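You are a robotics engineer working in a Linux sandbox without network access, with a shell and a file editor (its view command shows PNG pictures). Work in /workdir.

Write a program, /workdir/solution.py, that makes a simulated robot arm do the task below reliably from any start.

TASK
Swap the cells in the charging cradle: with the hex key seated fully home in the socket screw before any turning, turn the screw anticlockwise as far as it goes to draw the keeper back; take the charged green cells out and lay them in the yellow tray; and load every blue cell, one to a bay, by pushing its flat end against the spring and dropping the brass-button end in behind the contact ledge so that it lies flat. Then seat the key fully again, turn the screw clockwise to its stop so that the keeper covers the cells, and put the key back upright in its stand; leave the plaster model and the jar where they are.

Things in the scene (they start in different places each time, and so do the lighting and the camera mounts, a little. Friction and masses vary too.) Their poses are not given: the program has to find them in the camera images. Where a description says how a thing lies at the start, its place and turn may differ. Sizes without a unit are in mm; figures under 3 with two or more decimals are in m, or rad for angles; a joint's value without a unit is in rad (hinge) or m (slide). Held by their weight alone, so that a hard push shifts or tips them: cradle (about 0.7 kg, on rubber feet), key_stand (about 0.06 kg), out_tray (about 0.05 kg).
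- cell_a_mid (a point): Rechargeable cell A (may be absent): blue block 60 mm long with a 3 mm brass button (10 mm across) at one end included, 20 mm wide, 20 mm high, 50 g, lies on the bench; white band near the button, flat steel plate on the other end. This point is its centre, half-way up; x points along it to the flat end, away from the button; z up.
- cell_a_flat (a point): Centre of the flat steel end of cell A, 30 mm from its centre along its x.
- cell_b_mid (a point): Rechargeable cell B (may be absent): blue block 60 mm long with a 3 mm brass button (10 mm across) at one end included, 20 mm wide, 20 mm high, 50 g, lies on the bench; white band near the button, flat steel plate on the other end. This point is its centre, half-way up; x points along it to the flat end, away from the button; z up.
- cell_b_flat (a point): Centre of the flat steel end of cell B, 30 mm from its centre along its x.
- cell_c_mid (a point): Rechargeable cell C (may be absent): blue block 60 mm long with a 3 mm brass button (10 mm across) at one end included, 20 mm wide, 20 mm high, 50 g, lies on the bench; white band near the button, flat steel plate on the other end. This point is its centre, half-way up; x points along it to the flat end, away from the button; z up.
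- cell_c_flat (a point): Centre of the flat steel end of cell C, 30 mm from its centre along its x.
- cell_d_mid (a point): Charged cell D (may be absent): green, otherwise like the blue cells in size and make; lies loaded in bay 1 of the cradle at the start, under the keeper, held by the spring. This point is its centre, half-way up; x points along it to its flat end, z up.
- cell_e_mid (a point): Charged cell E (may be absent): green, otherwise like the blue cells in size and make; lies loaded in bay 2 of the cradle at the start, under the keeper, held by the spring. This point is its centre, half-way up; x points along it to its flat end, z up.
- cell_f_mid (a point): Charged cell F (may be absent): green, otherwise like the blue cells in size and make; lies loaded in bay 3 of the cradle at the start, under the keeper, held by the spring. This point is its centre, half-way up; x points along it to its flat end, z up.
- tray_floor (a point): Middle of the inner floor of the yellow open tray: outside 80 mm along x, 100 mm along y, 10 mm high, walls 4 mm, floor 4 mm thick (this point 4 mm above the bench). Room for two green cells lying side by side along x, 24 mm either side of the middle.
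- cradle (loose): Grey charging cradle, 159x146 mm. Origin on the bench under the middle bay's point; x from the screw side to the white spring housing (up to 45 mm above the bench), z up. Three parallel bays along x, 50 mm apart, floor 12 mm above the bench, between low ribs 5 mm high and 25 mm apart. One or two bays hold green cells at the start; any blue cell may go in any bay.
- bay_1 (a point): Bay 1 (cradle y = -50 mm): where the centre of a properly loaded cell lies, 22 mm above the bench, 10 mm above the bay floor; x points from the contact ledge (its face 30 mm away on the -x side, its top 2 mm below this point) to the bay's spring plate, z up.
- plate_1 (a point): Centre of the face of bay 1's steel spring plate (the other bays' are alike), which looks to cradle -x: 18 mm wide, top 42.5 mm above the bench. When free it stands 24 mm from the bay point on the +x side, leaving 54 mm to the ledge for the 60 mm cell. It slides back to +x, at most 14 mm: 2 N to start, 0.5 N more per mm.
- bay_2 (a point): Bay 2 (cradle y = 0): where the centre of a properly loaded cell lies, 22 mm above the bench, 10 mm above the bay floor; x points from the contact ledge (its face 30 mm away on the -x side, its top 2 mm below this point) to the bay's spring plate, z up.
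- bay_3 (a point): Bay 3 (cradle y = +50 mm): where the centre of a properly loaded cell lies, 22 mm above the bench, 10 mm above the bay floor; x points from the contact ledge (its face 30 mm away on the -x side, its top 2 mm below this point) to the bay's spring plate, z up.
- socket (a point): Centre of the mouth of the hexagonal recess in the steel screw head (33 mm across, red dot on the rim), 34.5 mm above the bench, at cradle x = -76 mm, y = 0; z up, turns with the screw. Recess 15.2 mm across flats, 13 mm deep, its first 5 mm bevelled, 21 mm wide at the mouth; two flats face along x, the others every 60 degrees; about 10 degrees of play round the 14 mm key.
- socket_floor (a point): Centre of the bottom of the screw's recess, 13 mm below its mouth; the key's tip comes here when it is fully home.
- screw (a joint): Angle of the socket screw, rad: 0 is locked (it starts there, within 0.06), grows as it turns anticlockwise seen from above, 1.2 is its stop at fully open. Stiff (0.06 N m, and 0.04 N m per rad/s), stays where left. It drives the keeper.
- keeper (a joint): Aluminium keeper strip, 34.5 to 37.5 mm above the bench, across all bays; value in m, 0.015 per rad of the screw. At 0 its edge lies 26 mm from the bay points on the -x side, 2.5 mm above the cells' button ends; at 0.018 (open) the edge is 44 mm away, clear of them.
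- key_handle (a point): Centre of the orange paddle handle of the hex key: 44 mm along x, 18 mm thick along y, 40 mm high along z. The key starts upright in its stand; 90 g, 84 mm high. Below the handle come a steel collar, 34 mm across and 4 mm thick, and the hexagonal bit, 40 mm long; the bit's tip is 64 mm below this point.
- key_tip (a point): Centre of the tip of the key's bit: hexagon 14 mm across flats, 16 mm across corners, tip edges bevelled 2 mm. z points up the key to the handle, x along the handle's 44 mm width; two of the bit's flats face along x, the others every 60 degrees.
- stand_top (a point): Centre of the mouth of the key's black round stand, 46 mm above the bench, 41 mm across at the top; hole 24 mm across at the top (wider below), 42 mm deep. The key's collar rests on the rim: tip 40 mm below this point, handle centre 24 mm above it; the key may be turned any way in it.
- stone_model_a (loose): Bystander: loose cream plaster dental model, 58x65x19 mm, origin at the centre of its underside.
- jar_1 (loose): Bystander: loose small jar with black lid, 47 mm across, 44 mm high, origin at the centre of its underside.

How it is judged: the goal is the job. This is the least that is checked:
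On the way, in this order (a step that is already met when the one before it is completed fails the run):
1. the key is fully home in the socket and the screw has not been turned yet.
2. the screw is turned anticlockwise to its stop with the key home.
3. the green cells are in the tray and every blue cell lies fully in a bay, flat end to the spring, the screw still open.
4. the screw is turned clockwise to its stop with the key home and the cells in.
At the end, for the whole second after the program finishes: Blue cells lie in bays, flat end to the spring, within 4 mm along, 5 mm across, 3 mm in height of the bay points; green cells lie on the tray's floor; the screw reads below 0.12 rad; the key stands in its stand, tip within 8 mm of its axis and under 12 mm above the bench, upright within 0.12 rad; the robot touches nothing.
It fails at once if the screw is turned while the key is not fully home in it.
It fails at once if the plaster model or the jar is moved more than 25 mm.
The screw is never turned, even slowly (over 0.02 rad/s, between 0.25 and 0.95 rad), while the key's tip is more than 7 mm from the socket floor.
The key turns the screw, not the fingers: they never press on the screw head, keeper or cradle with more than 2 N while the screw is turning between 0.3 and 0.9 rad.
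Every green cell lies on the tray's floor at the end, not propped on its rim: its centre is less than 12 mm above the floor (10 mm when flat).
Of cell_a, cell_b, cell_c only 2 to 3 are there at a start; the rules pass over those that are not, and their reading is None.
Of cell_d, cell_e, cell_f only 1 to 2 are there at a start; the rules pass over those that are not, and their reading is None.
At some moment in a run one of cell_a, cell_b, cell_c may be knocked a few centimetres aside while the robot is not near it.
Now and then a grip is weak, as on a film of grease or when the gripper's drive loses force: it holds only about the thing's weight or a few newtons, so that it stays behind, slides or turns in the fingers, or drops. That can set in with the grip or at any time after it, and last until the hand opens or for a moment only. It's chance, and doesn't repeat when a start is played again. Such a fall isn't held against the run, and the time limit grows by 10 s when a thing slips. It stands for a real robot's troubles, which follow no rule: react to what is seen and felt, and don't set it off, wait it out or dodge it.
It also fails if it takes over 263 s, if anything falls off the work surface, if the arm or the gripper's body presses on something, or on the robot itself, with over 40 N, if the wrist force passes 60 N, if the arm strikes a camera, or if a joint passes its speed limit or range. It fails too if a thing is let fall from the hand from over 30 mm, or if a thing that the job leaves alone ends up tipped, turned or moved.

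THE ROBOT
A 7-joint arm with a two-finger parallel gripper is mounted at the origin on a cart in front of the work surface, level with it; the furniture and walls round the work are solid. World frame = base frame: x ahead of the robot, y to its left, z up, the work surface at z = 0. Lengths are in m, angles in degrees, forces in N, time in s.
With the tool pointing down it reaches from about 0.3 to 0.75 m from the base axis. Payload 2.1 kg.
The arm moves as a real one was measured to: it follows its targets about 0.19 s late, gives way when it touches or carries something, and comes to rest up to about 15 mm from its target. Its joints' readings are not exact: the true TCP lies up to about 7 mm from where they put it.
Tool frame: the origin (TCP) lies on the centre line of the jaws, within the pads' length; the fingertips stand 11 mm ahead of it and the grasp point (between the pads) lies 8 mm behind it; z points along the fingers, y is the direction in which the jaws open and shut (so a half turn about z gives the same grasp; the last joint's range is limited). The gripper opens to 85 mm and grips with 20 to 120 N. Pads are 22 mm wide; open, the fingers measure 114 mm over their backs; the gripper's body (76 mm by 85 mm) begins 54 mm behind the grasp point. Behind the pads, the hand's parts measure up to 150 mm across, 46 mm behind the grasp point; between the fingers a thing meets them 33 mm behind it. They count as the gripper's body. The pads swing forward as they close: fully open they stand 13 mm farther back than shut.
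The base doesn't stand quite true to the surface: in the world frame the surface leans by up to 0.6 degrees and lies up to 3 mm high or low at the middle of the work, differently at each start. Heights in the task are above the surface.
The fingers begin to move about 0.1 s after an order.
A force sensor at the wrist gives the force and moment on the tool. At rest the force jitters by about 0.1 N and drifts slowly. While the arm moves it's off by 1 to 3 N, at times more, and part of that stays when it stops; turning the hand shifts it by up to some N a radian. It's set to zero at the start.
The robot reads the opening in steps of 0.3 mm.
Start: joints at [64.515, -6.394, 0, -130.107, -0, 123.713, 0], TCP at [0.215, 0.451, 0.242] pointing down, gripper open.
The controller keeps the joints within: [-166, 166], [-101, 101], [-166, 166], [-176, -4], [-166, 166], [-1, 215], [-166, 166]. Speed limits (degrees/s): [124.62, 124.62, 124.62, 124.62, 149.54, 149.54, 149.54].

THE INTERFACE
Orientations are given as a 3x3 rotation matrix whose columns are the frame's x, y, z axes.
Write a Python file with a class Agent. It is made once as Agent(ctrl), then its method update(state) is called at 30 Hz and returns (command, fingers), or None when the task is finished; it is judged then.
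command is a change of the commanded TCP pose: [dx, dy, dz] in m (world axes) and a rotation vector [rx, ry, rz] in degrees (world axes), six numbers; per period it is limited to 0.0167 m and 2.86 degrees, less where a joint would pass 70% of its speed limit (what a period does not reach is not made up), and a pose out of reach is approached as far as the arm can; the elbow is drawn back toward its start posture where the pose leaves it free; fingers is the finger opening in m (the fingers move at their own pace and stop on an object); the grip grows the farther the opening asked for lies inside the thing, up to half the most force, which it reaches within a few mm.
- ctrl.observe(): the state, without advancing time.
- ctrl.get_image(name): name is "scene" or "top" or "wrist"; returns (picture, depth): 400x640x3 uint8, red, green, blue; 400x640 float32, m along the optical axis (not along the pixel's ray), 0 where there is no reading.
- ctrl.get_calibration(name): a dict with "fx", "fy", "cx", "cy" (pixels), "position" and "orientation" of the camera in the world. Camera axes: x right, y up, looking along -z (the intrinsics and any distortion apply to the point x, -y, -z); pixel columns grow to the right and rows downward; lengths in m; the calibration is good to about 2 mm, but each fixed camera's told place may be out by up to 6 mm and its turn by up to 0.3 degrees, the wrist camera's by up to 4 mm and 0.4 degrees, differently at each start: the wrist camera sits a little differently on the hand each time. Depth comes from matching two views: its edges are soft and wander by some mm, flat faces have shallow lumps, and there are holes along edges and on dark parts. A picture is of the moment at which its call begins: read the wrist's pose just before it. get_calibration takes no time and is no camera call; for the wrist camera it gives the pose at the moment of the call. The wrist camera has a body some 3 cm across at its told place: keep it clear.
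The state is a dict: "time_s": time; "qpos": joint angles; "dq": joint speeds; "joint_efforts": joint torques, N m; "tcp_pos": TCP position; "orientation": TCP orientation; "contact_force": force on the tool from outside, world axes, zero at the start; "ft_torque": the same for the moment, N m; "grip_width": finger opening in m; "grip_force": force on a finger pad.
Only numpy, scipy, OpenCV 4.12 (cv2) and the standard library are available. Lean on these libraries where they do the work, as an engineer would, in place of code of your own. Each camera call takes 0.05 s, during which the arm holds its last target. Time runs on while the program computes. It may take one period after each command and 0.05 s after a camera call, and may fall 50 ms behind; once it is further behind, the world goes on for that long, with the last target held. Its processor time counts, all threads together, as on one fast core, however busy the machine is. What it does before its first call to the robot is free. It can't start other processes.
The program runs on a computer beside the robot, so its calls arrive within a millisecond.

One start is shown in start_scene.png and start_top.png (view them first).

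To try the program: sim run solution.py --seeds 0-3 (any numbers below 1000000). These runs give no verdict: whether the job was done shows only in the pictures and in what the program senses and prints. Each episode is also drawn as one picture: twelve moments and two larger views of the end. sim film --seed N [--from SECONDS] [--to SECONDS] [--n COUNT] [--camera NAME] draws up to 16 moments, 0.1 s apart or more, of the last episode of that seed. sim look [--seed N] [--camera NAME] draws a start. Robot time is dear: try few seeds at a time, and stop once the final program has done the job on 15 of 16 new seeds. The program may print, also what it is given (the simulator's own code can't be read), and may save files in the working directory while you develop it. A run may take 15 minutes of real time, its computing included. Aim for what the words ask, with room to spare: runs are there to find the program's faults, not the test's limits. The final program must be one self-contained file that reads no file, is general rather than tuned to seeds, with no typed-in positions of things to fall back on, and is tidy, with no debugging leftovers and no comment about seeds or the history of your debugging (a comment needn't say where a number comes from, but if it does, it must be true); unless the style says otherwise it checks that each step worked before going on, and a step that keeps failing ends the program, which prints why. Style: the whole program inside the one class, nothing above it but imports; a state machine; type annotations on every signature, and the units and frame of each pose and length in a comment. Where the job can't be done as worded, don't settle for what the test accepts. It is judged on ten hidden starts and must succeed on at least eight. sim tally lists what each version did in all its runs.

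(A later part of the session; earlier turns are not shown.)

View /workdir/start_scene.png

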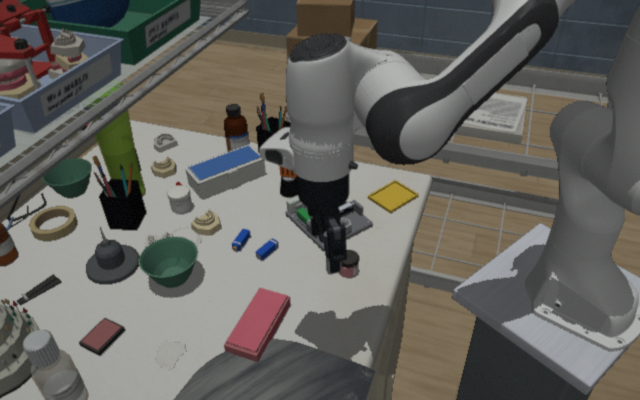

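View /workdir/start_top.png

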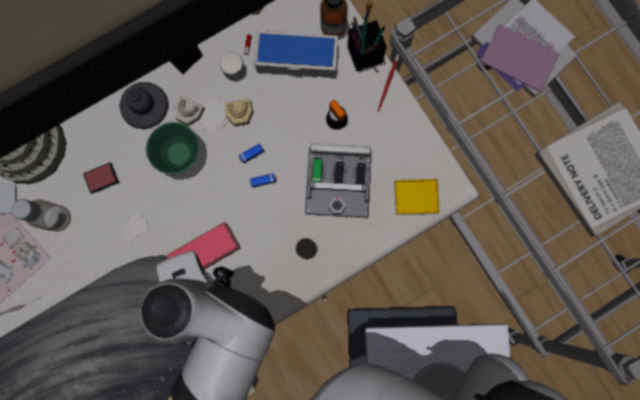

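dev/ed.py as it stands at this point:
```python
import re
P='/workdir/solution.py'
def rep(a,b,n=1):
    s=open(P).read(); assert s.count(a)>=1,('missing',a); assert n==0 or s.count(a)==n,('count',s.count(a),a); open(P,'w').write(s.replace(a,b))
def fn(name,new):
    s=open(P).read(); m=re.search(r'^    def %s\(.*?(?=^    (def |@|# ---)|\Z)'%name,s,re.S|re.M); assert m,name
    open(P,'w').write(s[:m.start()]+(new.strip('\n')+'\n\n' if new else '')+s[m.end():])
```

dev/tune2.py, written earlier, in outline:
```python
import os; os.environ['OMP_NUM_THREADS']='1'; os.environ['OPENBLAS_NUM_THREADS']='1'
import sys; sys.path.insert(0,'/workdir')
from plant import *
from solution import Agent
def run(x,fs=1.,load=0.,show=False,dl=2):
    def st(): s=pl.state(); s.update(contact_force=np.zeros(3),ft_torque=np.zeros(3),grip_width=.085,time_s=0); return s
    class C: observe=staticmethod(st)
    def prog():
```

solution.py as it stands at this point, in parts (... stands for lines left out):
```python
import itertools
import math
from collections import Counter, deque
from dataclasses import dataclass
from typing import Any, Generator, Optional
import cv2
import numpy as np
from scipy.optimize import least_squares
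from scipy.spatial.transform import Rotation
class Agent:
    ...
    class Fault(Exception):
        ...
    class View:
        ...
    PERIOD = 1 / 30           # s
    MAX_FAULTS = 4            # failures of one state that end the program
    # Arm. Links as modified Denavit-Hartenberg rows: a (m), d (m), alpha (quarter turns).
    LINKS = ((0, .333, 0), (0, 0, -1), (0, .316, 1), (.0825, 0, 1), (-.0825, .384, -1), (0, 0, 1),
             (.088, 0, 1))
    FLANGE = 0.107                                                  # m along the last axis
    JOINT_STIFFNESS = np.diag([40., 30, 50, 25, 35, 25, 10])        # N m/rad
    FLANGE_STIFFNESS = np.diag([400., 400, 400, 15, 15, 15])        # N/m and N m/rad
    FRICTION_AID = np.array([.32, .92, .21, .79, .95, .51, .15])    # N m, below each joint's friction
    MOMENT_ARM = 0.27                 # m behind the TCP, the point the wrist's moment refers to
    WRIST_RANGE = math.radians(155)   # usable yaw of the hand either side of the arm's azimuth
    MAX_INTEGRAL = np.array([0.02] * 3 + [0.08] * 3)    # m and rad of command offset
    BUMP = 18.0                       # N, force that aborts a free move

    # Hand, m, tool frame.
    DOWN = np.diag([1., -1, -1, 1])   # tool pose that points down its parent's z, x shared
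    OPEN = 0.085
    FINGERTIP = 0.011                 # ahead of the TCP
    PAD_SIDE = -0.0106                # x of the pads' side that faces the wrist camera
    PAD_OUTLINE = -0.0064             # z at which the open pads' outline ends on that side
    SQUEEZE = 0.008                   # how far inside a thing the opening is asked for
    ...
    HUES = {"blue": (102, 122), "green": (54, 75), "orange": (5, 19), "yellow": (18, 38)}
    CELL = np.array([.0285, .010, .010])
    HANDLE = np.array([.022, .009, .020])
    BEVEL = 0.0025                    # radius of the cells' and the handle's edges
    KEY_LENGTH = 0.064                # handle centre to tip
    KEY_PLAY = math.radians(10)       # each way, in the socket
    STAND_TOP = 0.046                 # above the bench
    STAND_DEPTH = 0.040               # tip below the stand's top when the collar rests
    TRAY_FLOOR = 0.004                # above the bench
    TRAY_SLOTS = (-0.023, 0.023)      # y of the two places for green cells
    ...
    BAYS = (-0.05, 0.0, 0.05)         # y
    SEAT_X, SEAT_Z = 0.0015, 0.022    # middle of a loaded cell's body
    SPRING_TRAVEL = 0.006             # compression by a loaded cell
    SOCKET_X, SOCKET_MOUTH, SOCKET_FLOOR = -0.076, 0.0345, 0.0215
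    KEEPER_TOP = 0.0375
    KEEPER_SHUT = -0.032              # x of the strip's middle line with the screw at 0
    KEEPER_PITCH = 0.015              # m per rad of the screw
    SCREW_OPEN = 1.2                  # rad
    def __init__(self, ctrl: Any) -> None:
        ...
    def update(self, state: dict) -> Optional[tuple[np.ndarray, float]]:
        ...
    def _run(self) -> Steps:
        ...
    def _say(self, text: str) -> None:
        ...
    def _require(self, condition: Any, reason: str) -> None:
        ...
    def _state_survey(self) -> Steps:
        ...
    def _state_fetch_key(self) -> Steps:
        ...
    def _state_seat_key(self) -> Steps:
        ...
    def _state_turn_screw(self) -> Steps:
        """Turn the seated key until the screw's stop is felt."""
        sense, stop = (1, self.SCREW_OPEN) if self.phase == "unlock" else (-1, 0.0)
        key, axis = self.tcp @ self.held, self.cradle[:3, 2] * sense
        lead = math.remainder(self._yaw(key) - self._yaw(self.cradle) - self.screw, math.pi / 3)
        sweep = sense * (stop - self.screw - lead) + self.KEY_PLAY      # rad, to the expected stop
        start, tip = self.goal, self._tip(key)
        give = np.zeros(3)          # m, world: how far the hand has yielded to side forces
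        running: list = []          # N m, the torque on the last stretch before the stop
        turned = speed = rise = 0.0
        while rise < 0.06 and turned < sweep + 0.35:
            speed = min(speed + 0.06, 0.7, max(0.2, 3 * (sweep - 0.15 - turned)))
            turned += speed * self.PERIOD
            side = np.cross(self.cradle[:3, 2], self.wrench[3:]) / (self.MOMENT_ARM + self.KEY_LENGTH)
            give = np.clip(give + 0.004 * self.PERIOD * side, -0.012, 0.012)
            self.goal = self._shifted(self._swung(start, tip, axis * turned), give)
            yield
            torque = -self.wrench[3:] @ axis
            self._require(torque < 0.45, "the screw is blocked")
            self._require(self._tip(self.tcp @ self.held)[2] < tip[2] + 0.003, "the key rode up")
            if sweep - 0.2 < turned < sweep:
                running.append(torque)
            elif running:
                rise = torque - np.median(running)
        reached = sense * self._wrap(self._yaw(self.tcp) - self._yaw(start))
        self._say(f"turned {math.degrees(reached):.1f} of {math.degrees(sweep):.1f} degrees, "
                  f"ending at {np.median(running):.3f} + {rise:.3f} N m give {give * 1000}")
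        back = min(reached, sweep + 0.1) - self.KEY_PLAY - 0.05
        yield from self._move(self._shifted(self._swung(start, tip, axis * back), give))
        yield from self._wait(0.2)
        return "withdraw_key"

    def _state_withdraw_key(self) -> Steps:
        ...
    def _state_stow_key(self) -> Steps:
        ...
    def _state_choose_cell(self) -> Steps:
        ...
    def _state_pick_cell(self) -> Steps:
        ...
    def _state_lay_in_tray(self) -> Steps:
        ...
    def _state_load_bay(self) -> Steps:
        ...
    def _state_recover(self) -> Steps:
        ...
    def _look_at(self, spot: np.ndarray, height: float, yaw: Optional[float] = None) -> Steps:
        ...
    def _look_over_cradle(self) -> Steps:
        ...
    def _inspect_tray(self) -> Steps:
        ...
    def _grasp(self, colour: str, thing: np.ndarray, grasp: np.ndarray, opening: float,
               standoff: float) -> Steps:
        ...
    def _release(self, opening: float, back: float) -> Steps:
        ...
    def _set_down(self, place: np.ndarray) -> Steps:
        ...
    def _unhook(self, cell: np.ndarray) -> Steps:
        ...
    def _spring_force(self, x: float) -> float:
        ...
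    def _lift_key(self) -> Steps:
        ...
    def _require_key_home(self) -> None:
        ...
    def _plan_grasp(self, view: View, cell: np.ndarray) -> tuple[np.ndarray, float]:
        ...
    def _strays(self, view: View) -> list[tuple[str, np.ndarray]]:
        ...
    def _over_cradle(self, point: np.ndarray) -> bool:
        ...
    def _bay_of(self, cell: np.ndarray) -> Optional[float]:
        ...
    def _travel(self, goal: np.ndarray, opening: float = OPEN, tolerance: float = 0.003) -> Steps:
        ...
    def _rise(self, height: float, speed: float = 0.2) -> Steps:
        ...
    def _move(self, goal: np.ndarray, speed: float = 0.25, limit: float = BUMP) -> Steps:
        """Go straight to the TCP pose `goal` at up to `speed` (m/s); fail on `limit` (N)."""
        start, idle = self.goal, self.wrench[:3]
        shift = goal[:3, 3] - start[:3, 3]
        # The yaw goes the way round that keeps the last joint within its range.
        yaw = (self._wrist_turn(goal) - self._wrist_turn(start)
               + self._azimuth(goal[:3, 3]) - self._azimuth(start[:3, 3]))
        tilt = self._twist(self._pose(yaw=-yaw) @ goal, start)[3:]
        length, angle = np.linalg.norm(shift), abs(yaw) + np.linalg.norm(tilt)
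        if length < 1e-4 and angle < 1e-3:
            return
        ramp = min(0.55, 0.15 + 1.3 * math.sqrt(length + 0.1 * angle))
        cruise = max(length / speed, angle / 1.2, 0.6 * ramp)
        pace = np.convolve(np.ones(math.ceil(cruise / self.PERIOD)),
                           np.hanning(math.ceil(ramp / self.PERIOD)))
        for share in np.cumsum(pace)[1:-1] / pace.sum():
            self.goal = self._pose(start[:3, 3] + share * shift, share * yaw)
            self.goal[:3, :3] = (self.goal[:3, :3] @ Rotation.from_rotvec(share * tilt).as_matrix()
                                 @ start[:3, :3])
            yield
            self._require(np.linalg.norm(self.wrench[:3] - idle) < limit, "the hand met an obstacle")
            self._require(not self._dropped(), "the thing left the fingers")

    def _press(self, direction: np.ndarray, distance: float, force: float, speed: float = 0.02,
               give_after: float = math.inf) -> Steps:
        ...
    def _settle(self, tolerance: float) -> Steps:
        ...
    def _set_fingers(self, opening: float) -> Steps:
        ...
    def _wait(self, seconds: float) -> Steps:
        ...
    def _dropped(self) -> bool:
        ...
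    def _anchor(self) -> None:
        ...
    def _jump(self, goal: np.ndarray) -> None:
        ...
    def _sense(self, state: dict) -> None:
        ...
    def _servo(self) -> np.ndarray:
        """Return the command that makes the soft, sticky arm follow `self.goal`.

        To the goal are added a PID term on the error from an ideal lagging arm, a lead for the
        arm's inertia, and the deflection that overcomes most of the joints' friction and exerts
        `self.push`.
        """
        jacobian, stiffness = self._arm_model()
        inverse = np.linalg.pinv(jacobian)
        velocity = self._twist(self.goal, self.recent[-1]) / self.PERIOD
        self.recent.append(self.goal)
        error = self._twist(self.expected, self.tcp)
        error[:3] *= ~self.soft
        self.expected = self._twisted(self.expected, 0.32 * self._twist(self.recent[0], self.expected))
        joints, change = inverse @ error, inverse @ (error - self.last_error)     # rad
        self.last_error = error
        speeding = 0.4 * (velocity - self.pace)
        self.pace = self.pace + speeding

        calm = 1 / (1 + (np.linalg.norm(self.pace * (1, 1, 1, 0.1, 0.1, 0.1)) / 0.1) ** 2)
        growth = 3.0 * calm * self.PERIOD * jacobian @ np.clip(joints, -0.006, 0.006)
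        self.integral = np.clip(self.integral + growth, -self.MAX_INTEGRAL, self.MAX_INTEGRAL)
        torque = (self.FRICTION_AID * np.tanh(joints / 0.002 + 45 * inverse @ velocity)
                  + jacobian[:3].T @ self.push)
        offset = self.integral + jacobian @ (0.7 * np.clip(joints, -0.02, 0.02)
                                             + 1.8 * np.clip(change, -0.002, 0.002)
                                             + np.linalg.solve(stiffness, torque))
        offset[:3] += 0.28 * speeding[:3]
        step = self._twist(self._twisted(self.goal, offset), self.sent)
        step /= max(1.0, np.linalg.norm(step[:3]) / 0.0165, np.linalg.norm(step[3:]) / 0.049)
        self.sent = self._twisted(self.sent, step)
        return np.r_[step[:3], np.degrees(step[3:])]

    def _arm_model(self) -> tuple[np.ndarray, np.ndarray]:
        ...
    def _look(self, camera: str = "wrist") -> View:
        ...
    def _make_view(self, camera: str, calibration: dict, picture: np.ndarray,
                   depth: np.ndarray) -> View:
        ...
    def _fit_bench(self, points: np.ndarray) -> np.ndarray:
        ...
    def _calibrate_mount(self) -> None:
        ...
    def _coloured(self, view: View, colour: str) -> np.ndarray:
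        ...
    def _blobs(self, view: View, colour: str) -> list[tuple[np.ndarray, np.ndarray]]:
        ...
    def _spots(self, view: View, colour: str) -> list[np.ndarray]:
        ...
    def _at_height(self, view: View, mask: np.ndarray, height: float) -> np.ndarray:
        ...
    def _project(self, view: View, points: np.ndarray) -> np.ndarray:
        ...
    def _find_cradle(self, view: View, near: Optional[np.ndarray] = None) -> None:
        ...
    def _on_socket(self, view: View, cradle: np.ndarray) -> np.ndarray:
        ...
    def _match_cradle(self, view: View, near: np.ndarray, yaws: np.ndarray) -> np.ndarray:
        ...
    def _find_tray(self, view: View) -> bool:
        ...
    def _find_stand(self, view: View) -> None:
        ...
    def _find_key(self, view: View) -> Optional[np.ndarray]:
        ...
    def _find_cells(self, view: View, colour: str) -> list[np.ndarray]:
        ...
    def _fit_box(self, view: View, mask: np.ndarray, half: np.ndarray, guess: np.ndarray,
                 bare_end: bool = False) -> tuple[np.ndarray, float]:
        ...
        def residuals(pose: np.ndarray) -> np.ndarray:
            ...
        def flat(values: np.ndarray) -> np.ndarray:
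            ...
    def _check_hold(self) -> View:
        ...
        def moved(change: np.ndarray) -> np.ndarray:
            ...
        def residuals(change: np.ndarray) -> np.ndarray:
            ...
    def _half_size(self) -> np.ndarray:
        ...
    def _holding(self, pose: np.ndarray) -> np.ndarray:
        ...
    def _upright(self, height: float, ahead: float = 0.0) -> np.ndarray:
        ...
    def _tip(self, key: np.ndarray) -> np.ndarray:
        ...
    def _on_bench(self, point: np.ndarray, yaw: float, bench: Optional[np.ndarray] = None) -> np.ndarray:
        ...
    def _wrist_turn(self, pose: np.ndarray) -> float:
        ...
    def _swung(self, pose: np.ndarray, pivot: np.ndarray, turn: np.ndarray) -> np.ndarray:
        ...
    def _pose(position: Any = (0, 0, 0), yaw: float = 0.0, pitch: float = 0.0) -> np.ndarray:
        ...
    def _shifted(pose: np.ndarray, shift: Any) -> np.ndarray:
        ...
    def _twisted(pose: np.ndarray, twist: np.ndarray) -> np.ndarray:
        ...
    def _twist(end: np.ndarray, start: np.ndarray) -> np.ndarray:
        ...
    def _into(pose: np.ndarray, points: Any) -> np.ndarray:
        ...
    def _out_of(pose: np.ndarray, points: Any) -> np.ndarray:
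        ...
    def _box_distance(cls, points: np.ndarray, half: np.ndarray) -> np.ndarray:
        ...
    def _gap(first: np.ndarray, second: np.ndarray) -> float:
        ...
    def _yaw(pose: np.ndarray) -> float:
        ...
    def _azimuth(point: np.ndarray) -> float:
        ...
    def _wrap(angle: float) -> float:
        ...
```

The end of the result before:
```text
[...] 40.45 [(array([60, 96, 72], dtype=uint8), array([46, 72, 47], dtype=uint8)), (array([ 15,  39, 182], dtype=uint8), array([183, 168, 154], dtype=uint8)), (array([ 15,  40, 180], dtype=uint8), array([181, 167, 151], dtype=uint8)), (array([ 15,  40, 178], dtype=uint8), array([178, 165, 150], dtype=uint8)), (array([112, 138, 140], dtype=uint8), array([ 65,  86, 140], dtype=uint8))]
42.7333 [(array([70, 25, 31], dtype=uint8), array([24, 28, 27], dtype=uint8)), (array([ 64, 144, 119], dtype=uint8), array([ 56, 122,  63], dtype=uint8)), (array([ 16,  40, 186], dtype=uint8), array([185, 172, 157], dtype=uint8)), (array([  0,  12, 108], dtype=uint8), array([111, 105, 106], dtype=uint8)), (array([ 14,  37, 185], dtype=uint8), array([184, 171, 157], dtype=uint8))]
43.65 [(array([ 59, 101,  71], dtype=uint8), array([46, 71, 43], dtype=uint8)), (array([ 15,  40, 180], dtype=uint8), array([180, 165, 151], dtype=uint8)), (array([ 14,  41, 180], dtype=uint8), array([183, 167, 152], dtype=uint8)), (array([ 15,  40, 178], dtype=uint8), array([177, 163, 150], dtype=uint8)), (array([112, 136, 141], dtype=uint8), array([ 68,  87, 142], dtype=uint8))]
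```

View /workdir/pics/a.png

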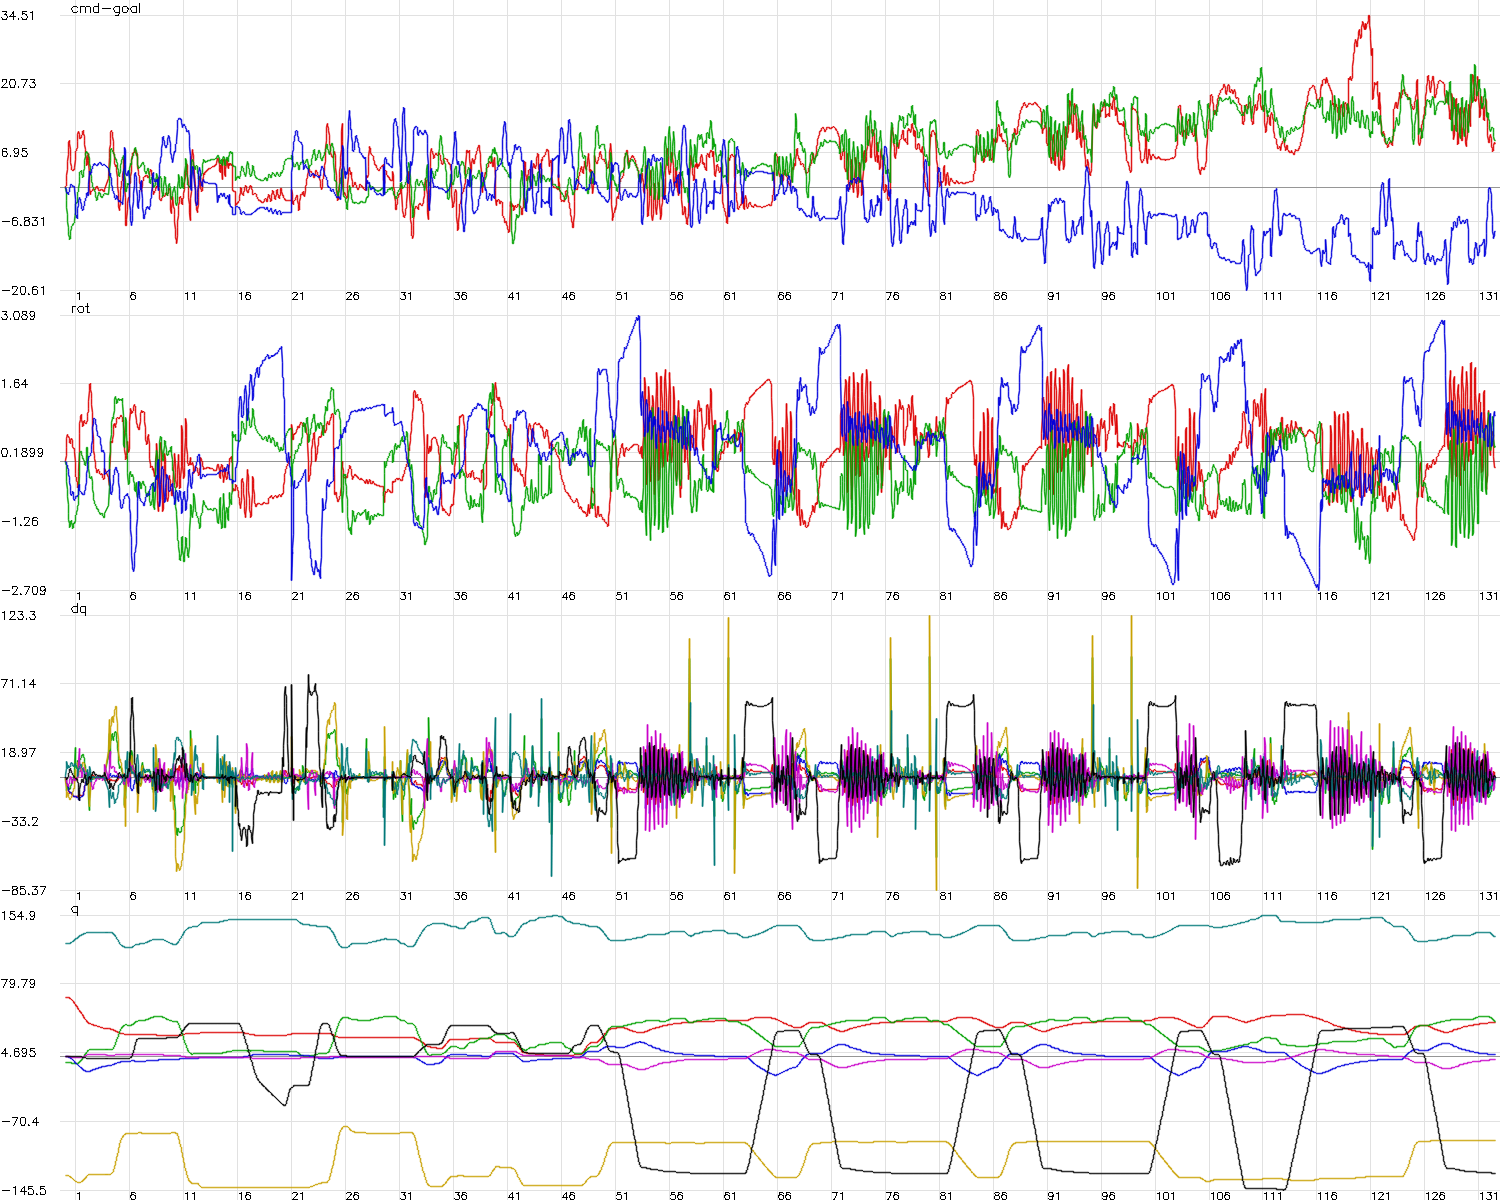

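```bash
cd /workdir/dev; cat > e6.py <<'E'
from ed import *
rep('''        torque = (self.FRICTION_AID * np.tanh(joints / 0.002 + 45 * inverse @ velocity)
                  + jacobian[:3].T @ self.push)
        offset = self.integral + jacobian @ (0.7 * np.clip(joints, -0.02, 0.02)
                                             + 1.8 * np.clip(change, -0.002, 0.002)''','''        kp, kd, e1, a1, a5 = self.G
        torque = (self.FRICTION_AID * (a1,1,a1,1,a5,1,a1) * np.tanh(joints / (e1,.002,e1,.002,e1,.002,e1) + 45 * inverse @ velocity)
                  + jacobian[:3].T @ self.push)
        offset = self.integral + jacobian @ (kp * np.clip(joints, -0.02, 0.02)
                                             + kd * np.clip(change, -0.002, 0.002)''')
rep('''        step /= max(1.0, np.linalg.norm(step[:3]) / 0.0165, np.linalg.norm(step[3:]) / 0.049)''','''        step /= max(1.0, np.linalg.norm(step[:3]) / 0.0165, np.linalg.norm(step[3:]) / 0.049,
                    np.abs(inverse @ step / self.JOINT_STEP).max())''')
rep('''    MOMENT_ARM''','''    JOINT_STEP = np.radians([2.7] * 4 + [3.2] * 3)                  # rad per period that is not cut short
    MOMENT_ARM''')
rep('''        self.integral = np.clip(self.integral + growth, -self.MAX_INTEGRAL, self.MAX_INTEGRAL)''','''        self.integral = np.clip(self.integral + growth, self.unloaded - self.MAX_INTEGRAL,
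                                self.unloaded + self.MAX_INTEGRAL)''')
rep('for share in np.cumsum(pace)[1:-1] / pace.sum():','for share in np.cumsum(pace)[1:] / pace.sum():')
E
python3 e6.py; cat > t3.py <<'E'
import tune2, plant
from tune2 import *
tune2.MOV[:]=[([.48,.2,.12],0,.25,1),([.52,.43,.08],170,.25,1),([.52,.43,.05],170,.15,1),([.52,.43,.02],170,.06,1),([.52,.43,.08],170,.2,0),([.49,.15,.07],0,.25,1),([.49,.15,.05],0,.03,1),([.66,.25,.12],50,.25,1),([.66,.25,.07],50,.06,1),([.43,.2,.125],0,.25,1),([.40,.2,.10],0,.25,1)]
C=[(.7,1.8,.002,1,1),(.7,1.8,.006,1,1),(.5,1.8,.006,1,1),(.5,1.8,.01,1.8,1),(.5,2.5,.006,1,1),(.35,1.5,.006,1.5,1),(.5,1.8,.015,2,1),(.5,1.0,.006,1,1),(.5,1.8,.004,1,.5),(.35,1.8,.01,2,1),(.35,2.5,.01,2,1),(.2,1.5,.006,1.5,1)]
def f(x):
    plant.Dq[:]=np.diag([3,6,4,5,2.2,2,1.])
    return [run(x,1,.5),run(x,.8,.5),run(x,1.2,.5)],run(x,1,.5,True)
if __name__=='__main__':
    from multiprocessing import Pool
    with Pool(4) as P: R=P.map(f,C)
    for c,r in zip(C,R): print(c,np.array(r[0]),sum(r[0]))
    b=np.argsort([sum(r[0]) for r in R]); t=np.arange(len(R[0][1]))/30
    plot(t,[(str(C[i]),np.clip(R[i][1][:,:3]*1e3,-3,3)) for i in (0,b[0],b[1],b[2])],H=250)
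E
time python3 t3.py
```

View /workdir/pics/a.png

```text
(0.7, 1.8, 0.002, 1, 1) [0.6529 0.6323 0.7149] 2.0000336346133865
(0.7, 1.8, 0.006, 1, 1) [0.618  0.5959 0.7254] 1.9392873551786551
(0.5, 1.8, 0.006, 1, 1) [0.674  0.5998 0.7292] 2.003002391093649
(0.5, 1.8, 0.01, 1.8, 1) [0.6653 0.5704 0.7283] 1.964012737916195
(0.5, 2.5, 0.006, 1, 1) [0.6464 0.5896 0.6945] 1.9305420545489116
(0.35, 1.5, 0.006, 1.5, 1) [0.7008 0.6262 0.7363] 2.0632787093551874
(0.5, 1.8, 0.015, 2, 1) [0.6566 0.5575 0.734 ] 1.9481213468368028
(0.5, 1.0, 0.006, 1, 1) [0.6791 0.6153 0.7764] 2.0707647063671892
(0.5, 1.8, 0.004, 1, 0.5) [0.6778 0.5837 0.7753] 2.036748102536383
(0.35, 1.8, 0.01, 2, 1) [0.687  0.5905 0.7173] 1.9948813794610878
(0.35, 2.5, 0.01, 2, 1) [0.6614 0.5875 0.6911] 1.9399547267734922
(0.2, 1.5, 0.006, 1.5, 1) [0.7082 0.633  0.756 ] 2.097091683182712

real	0m28.002s
user	1m44.577s
sys	0m0.297s
```

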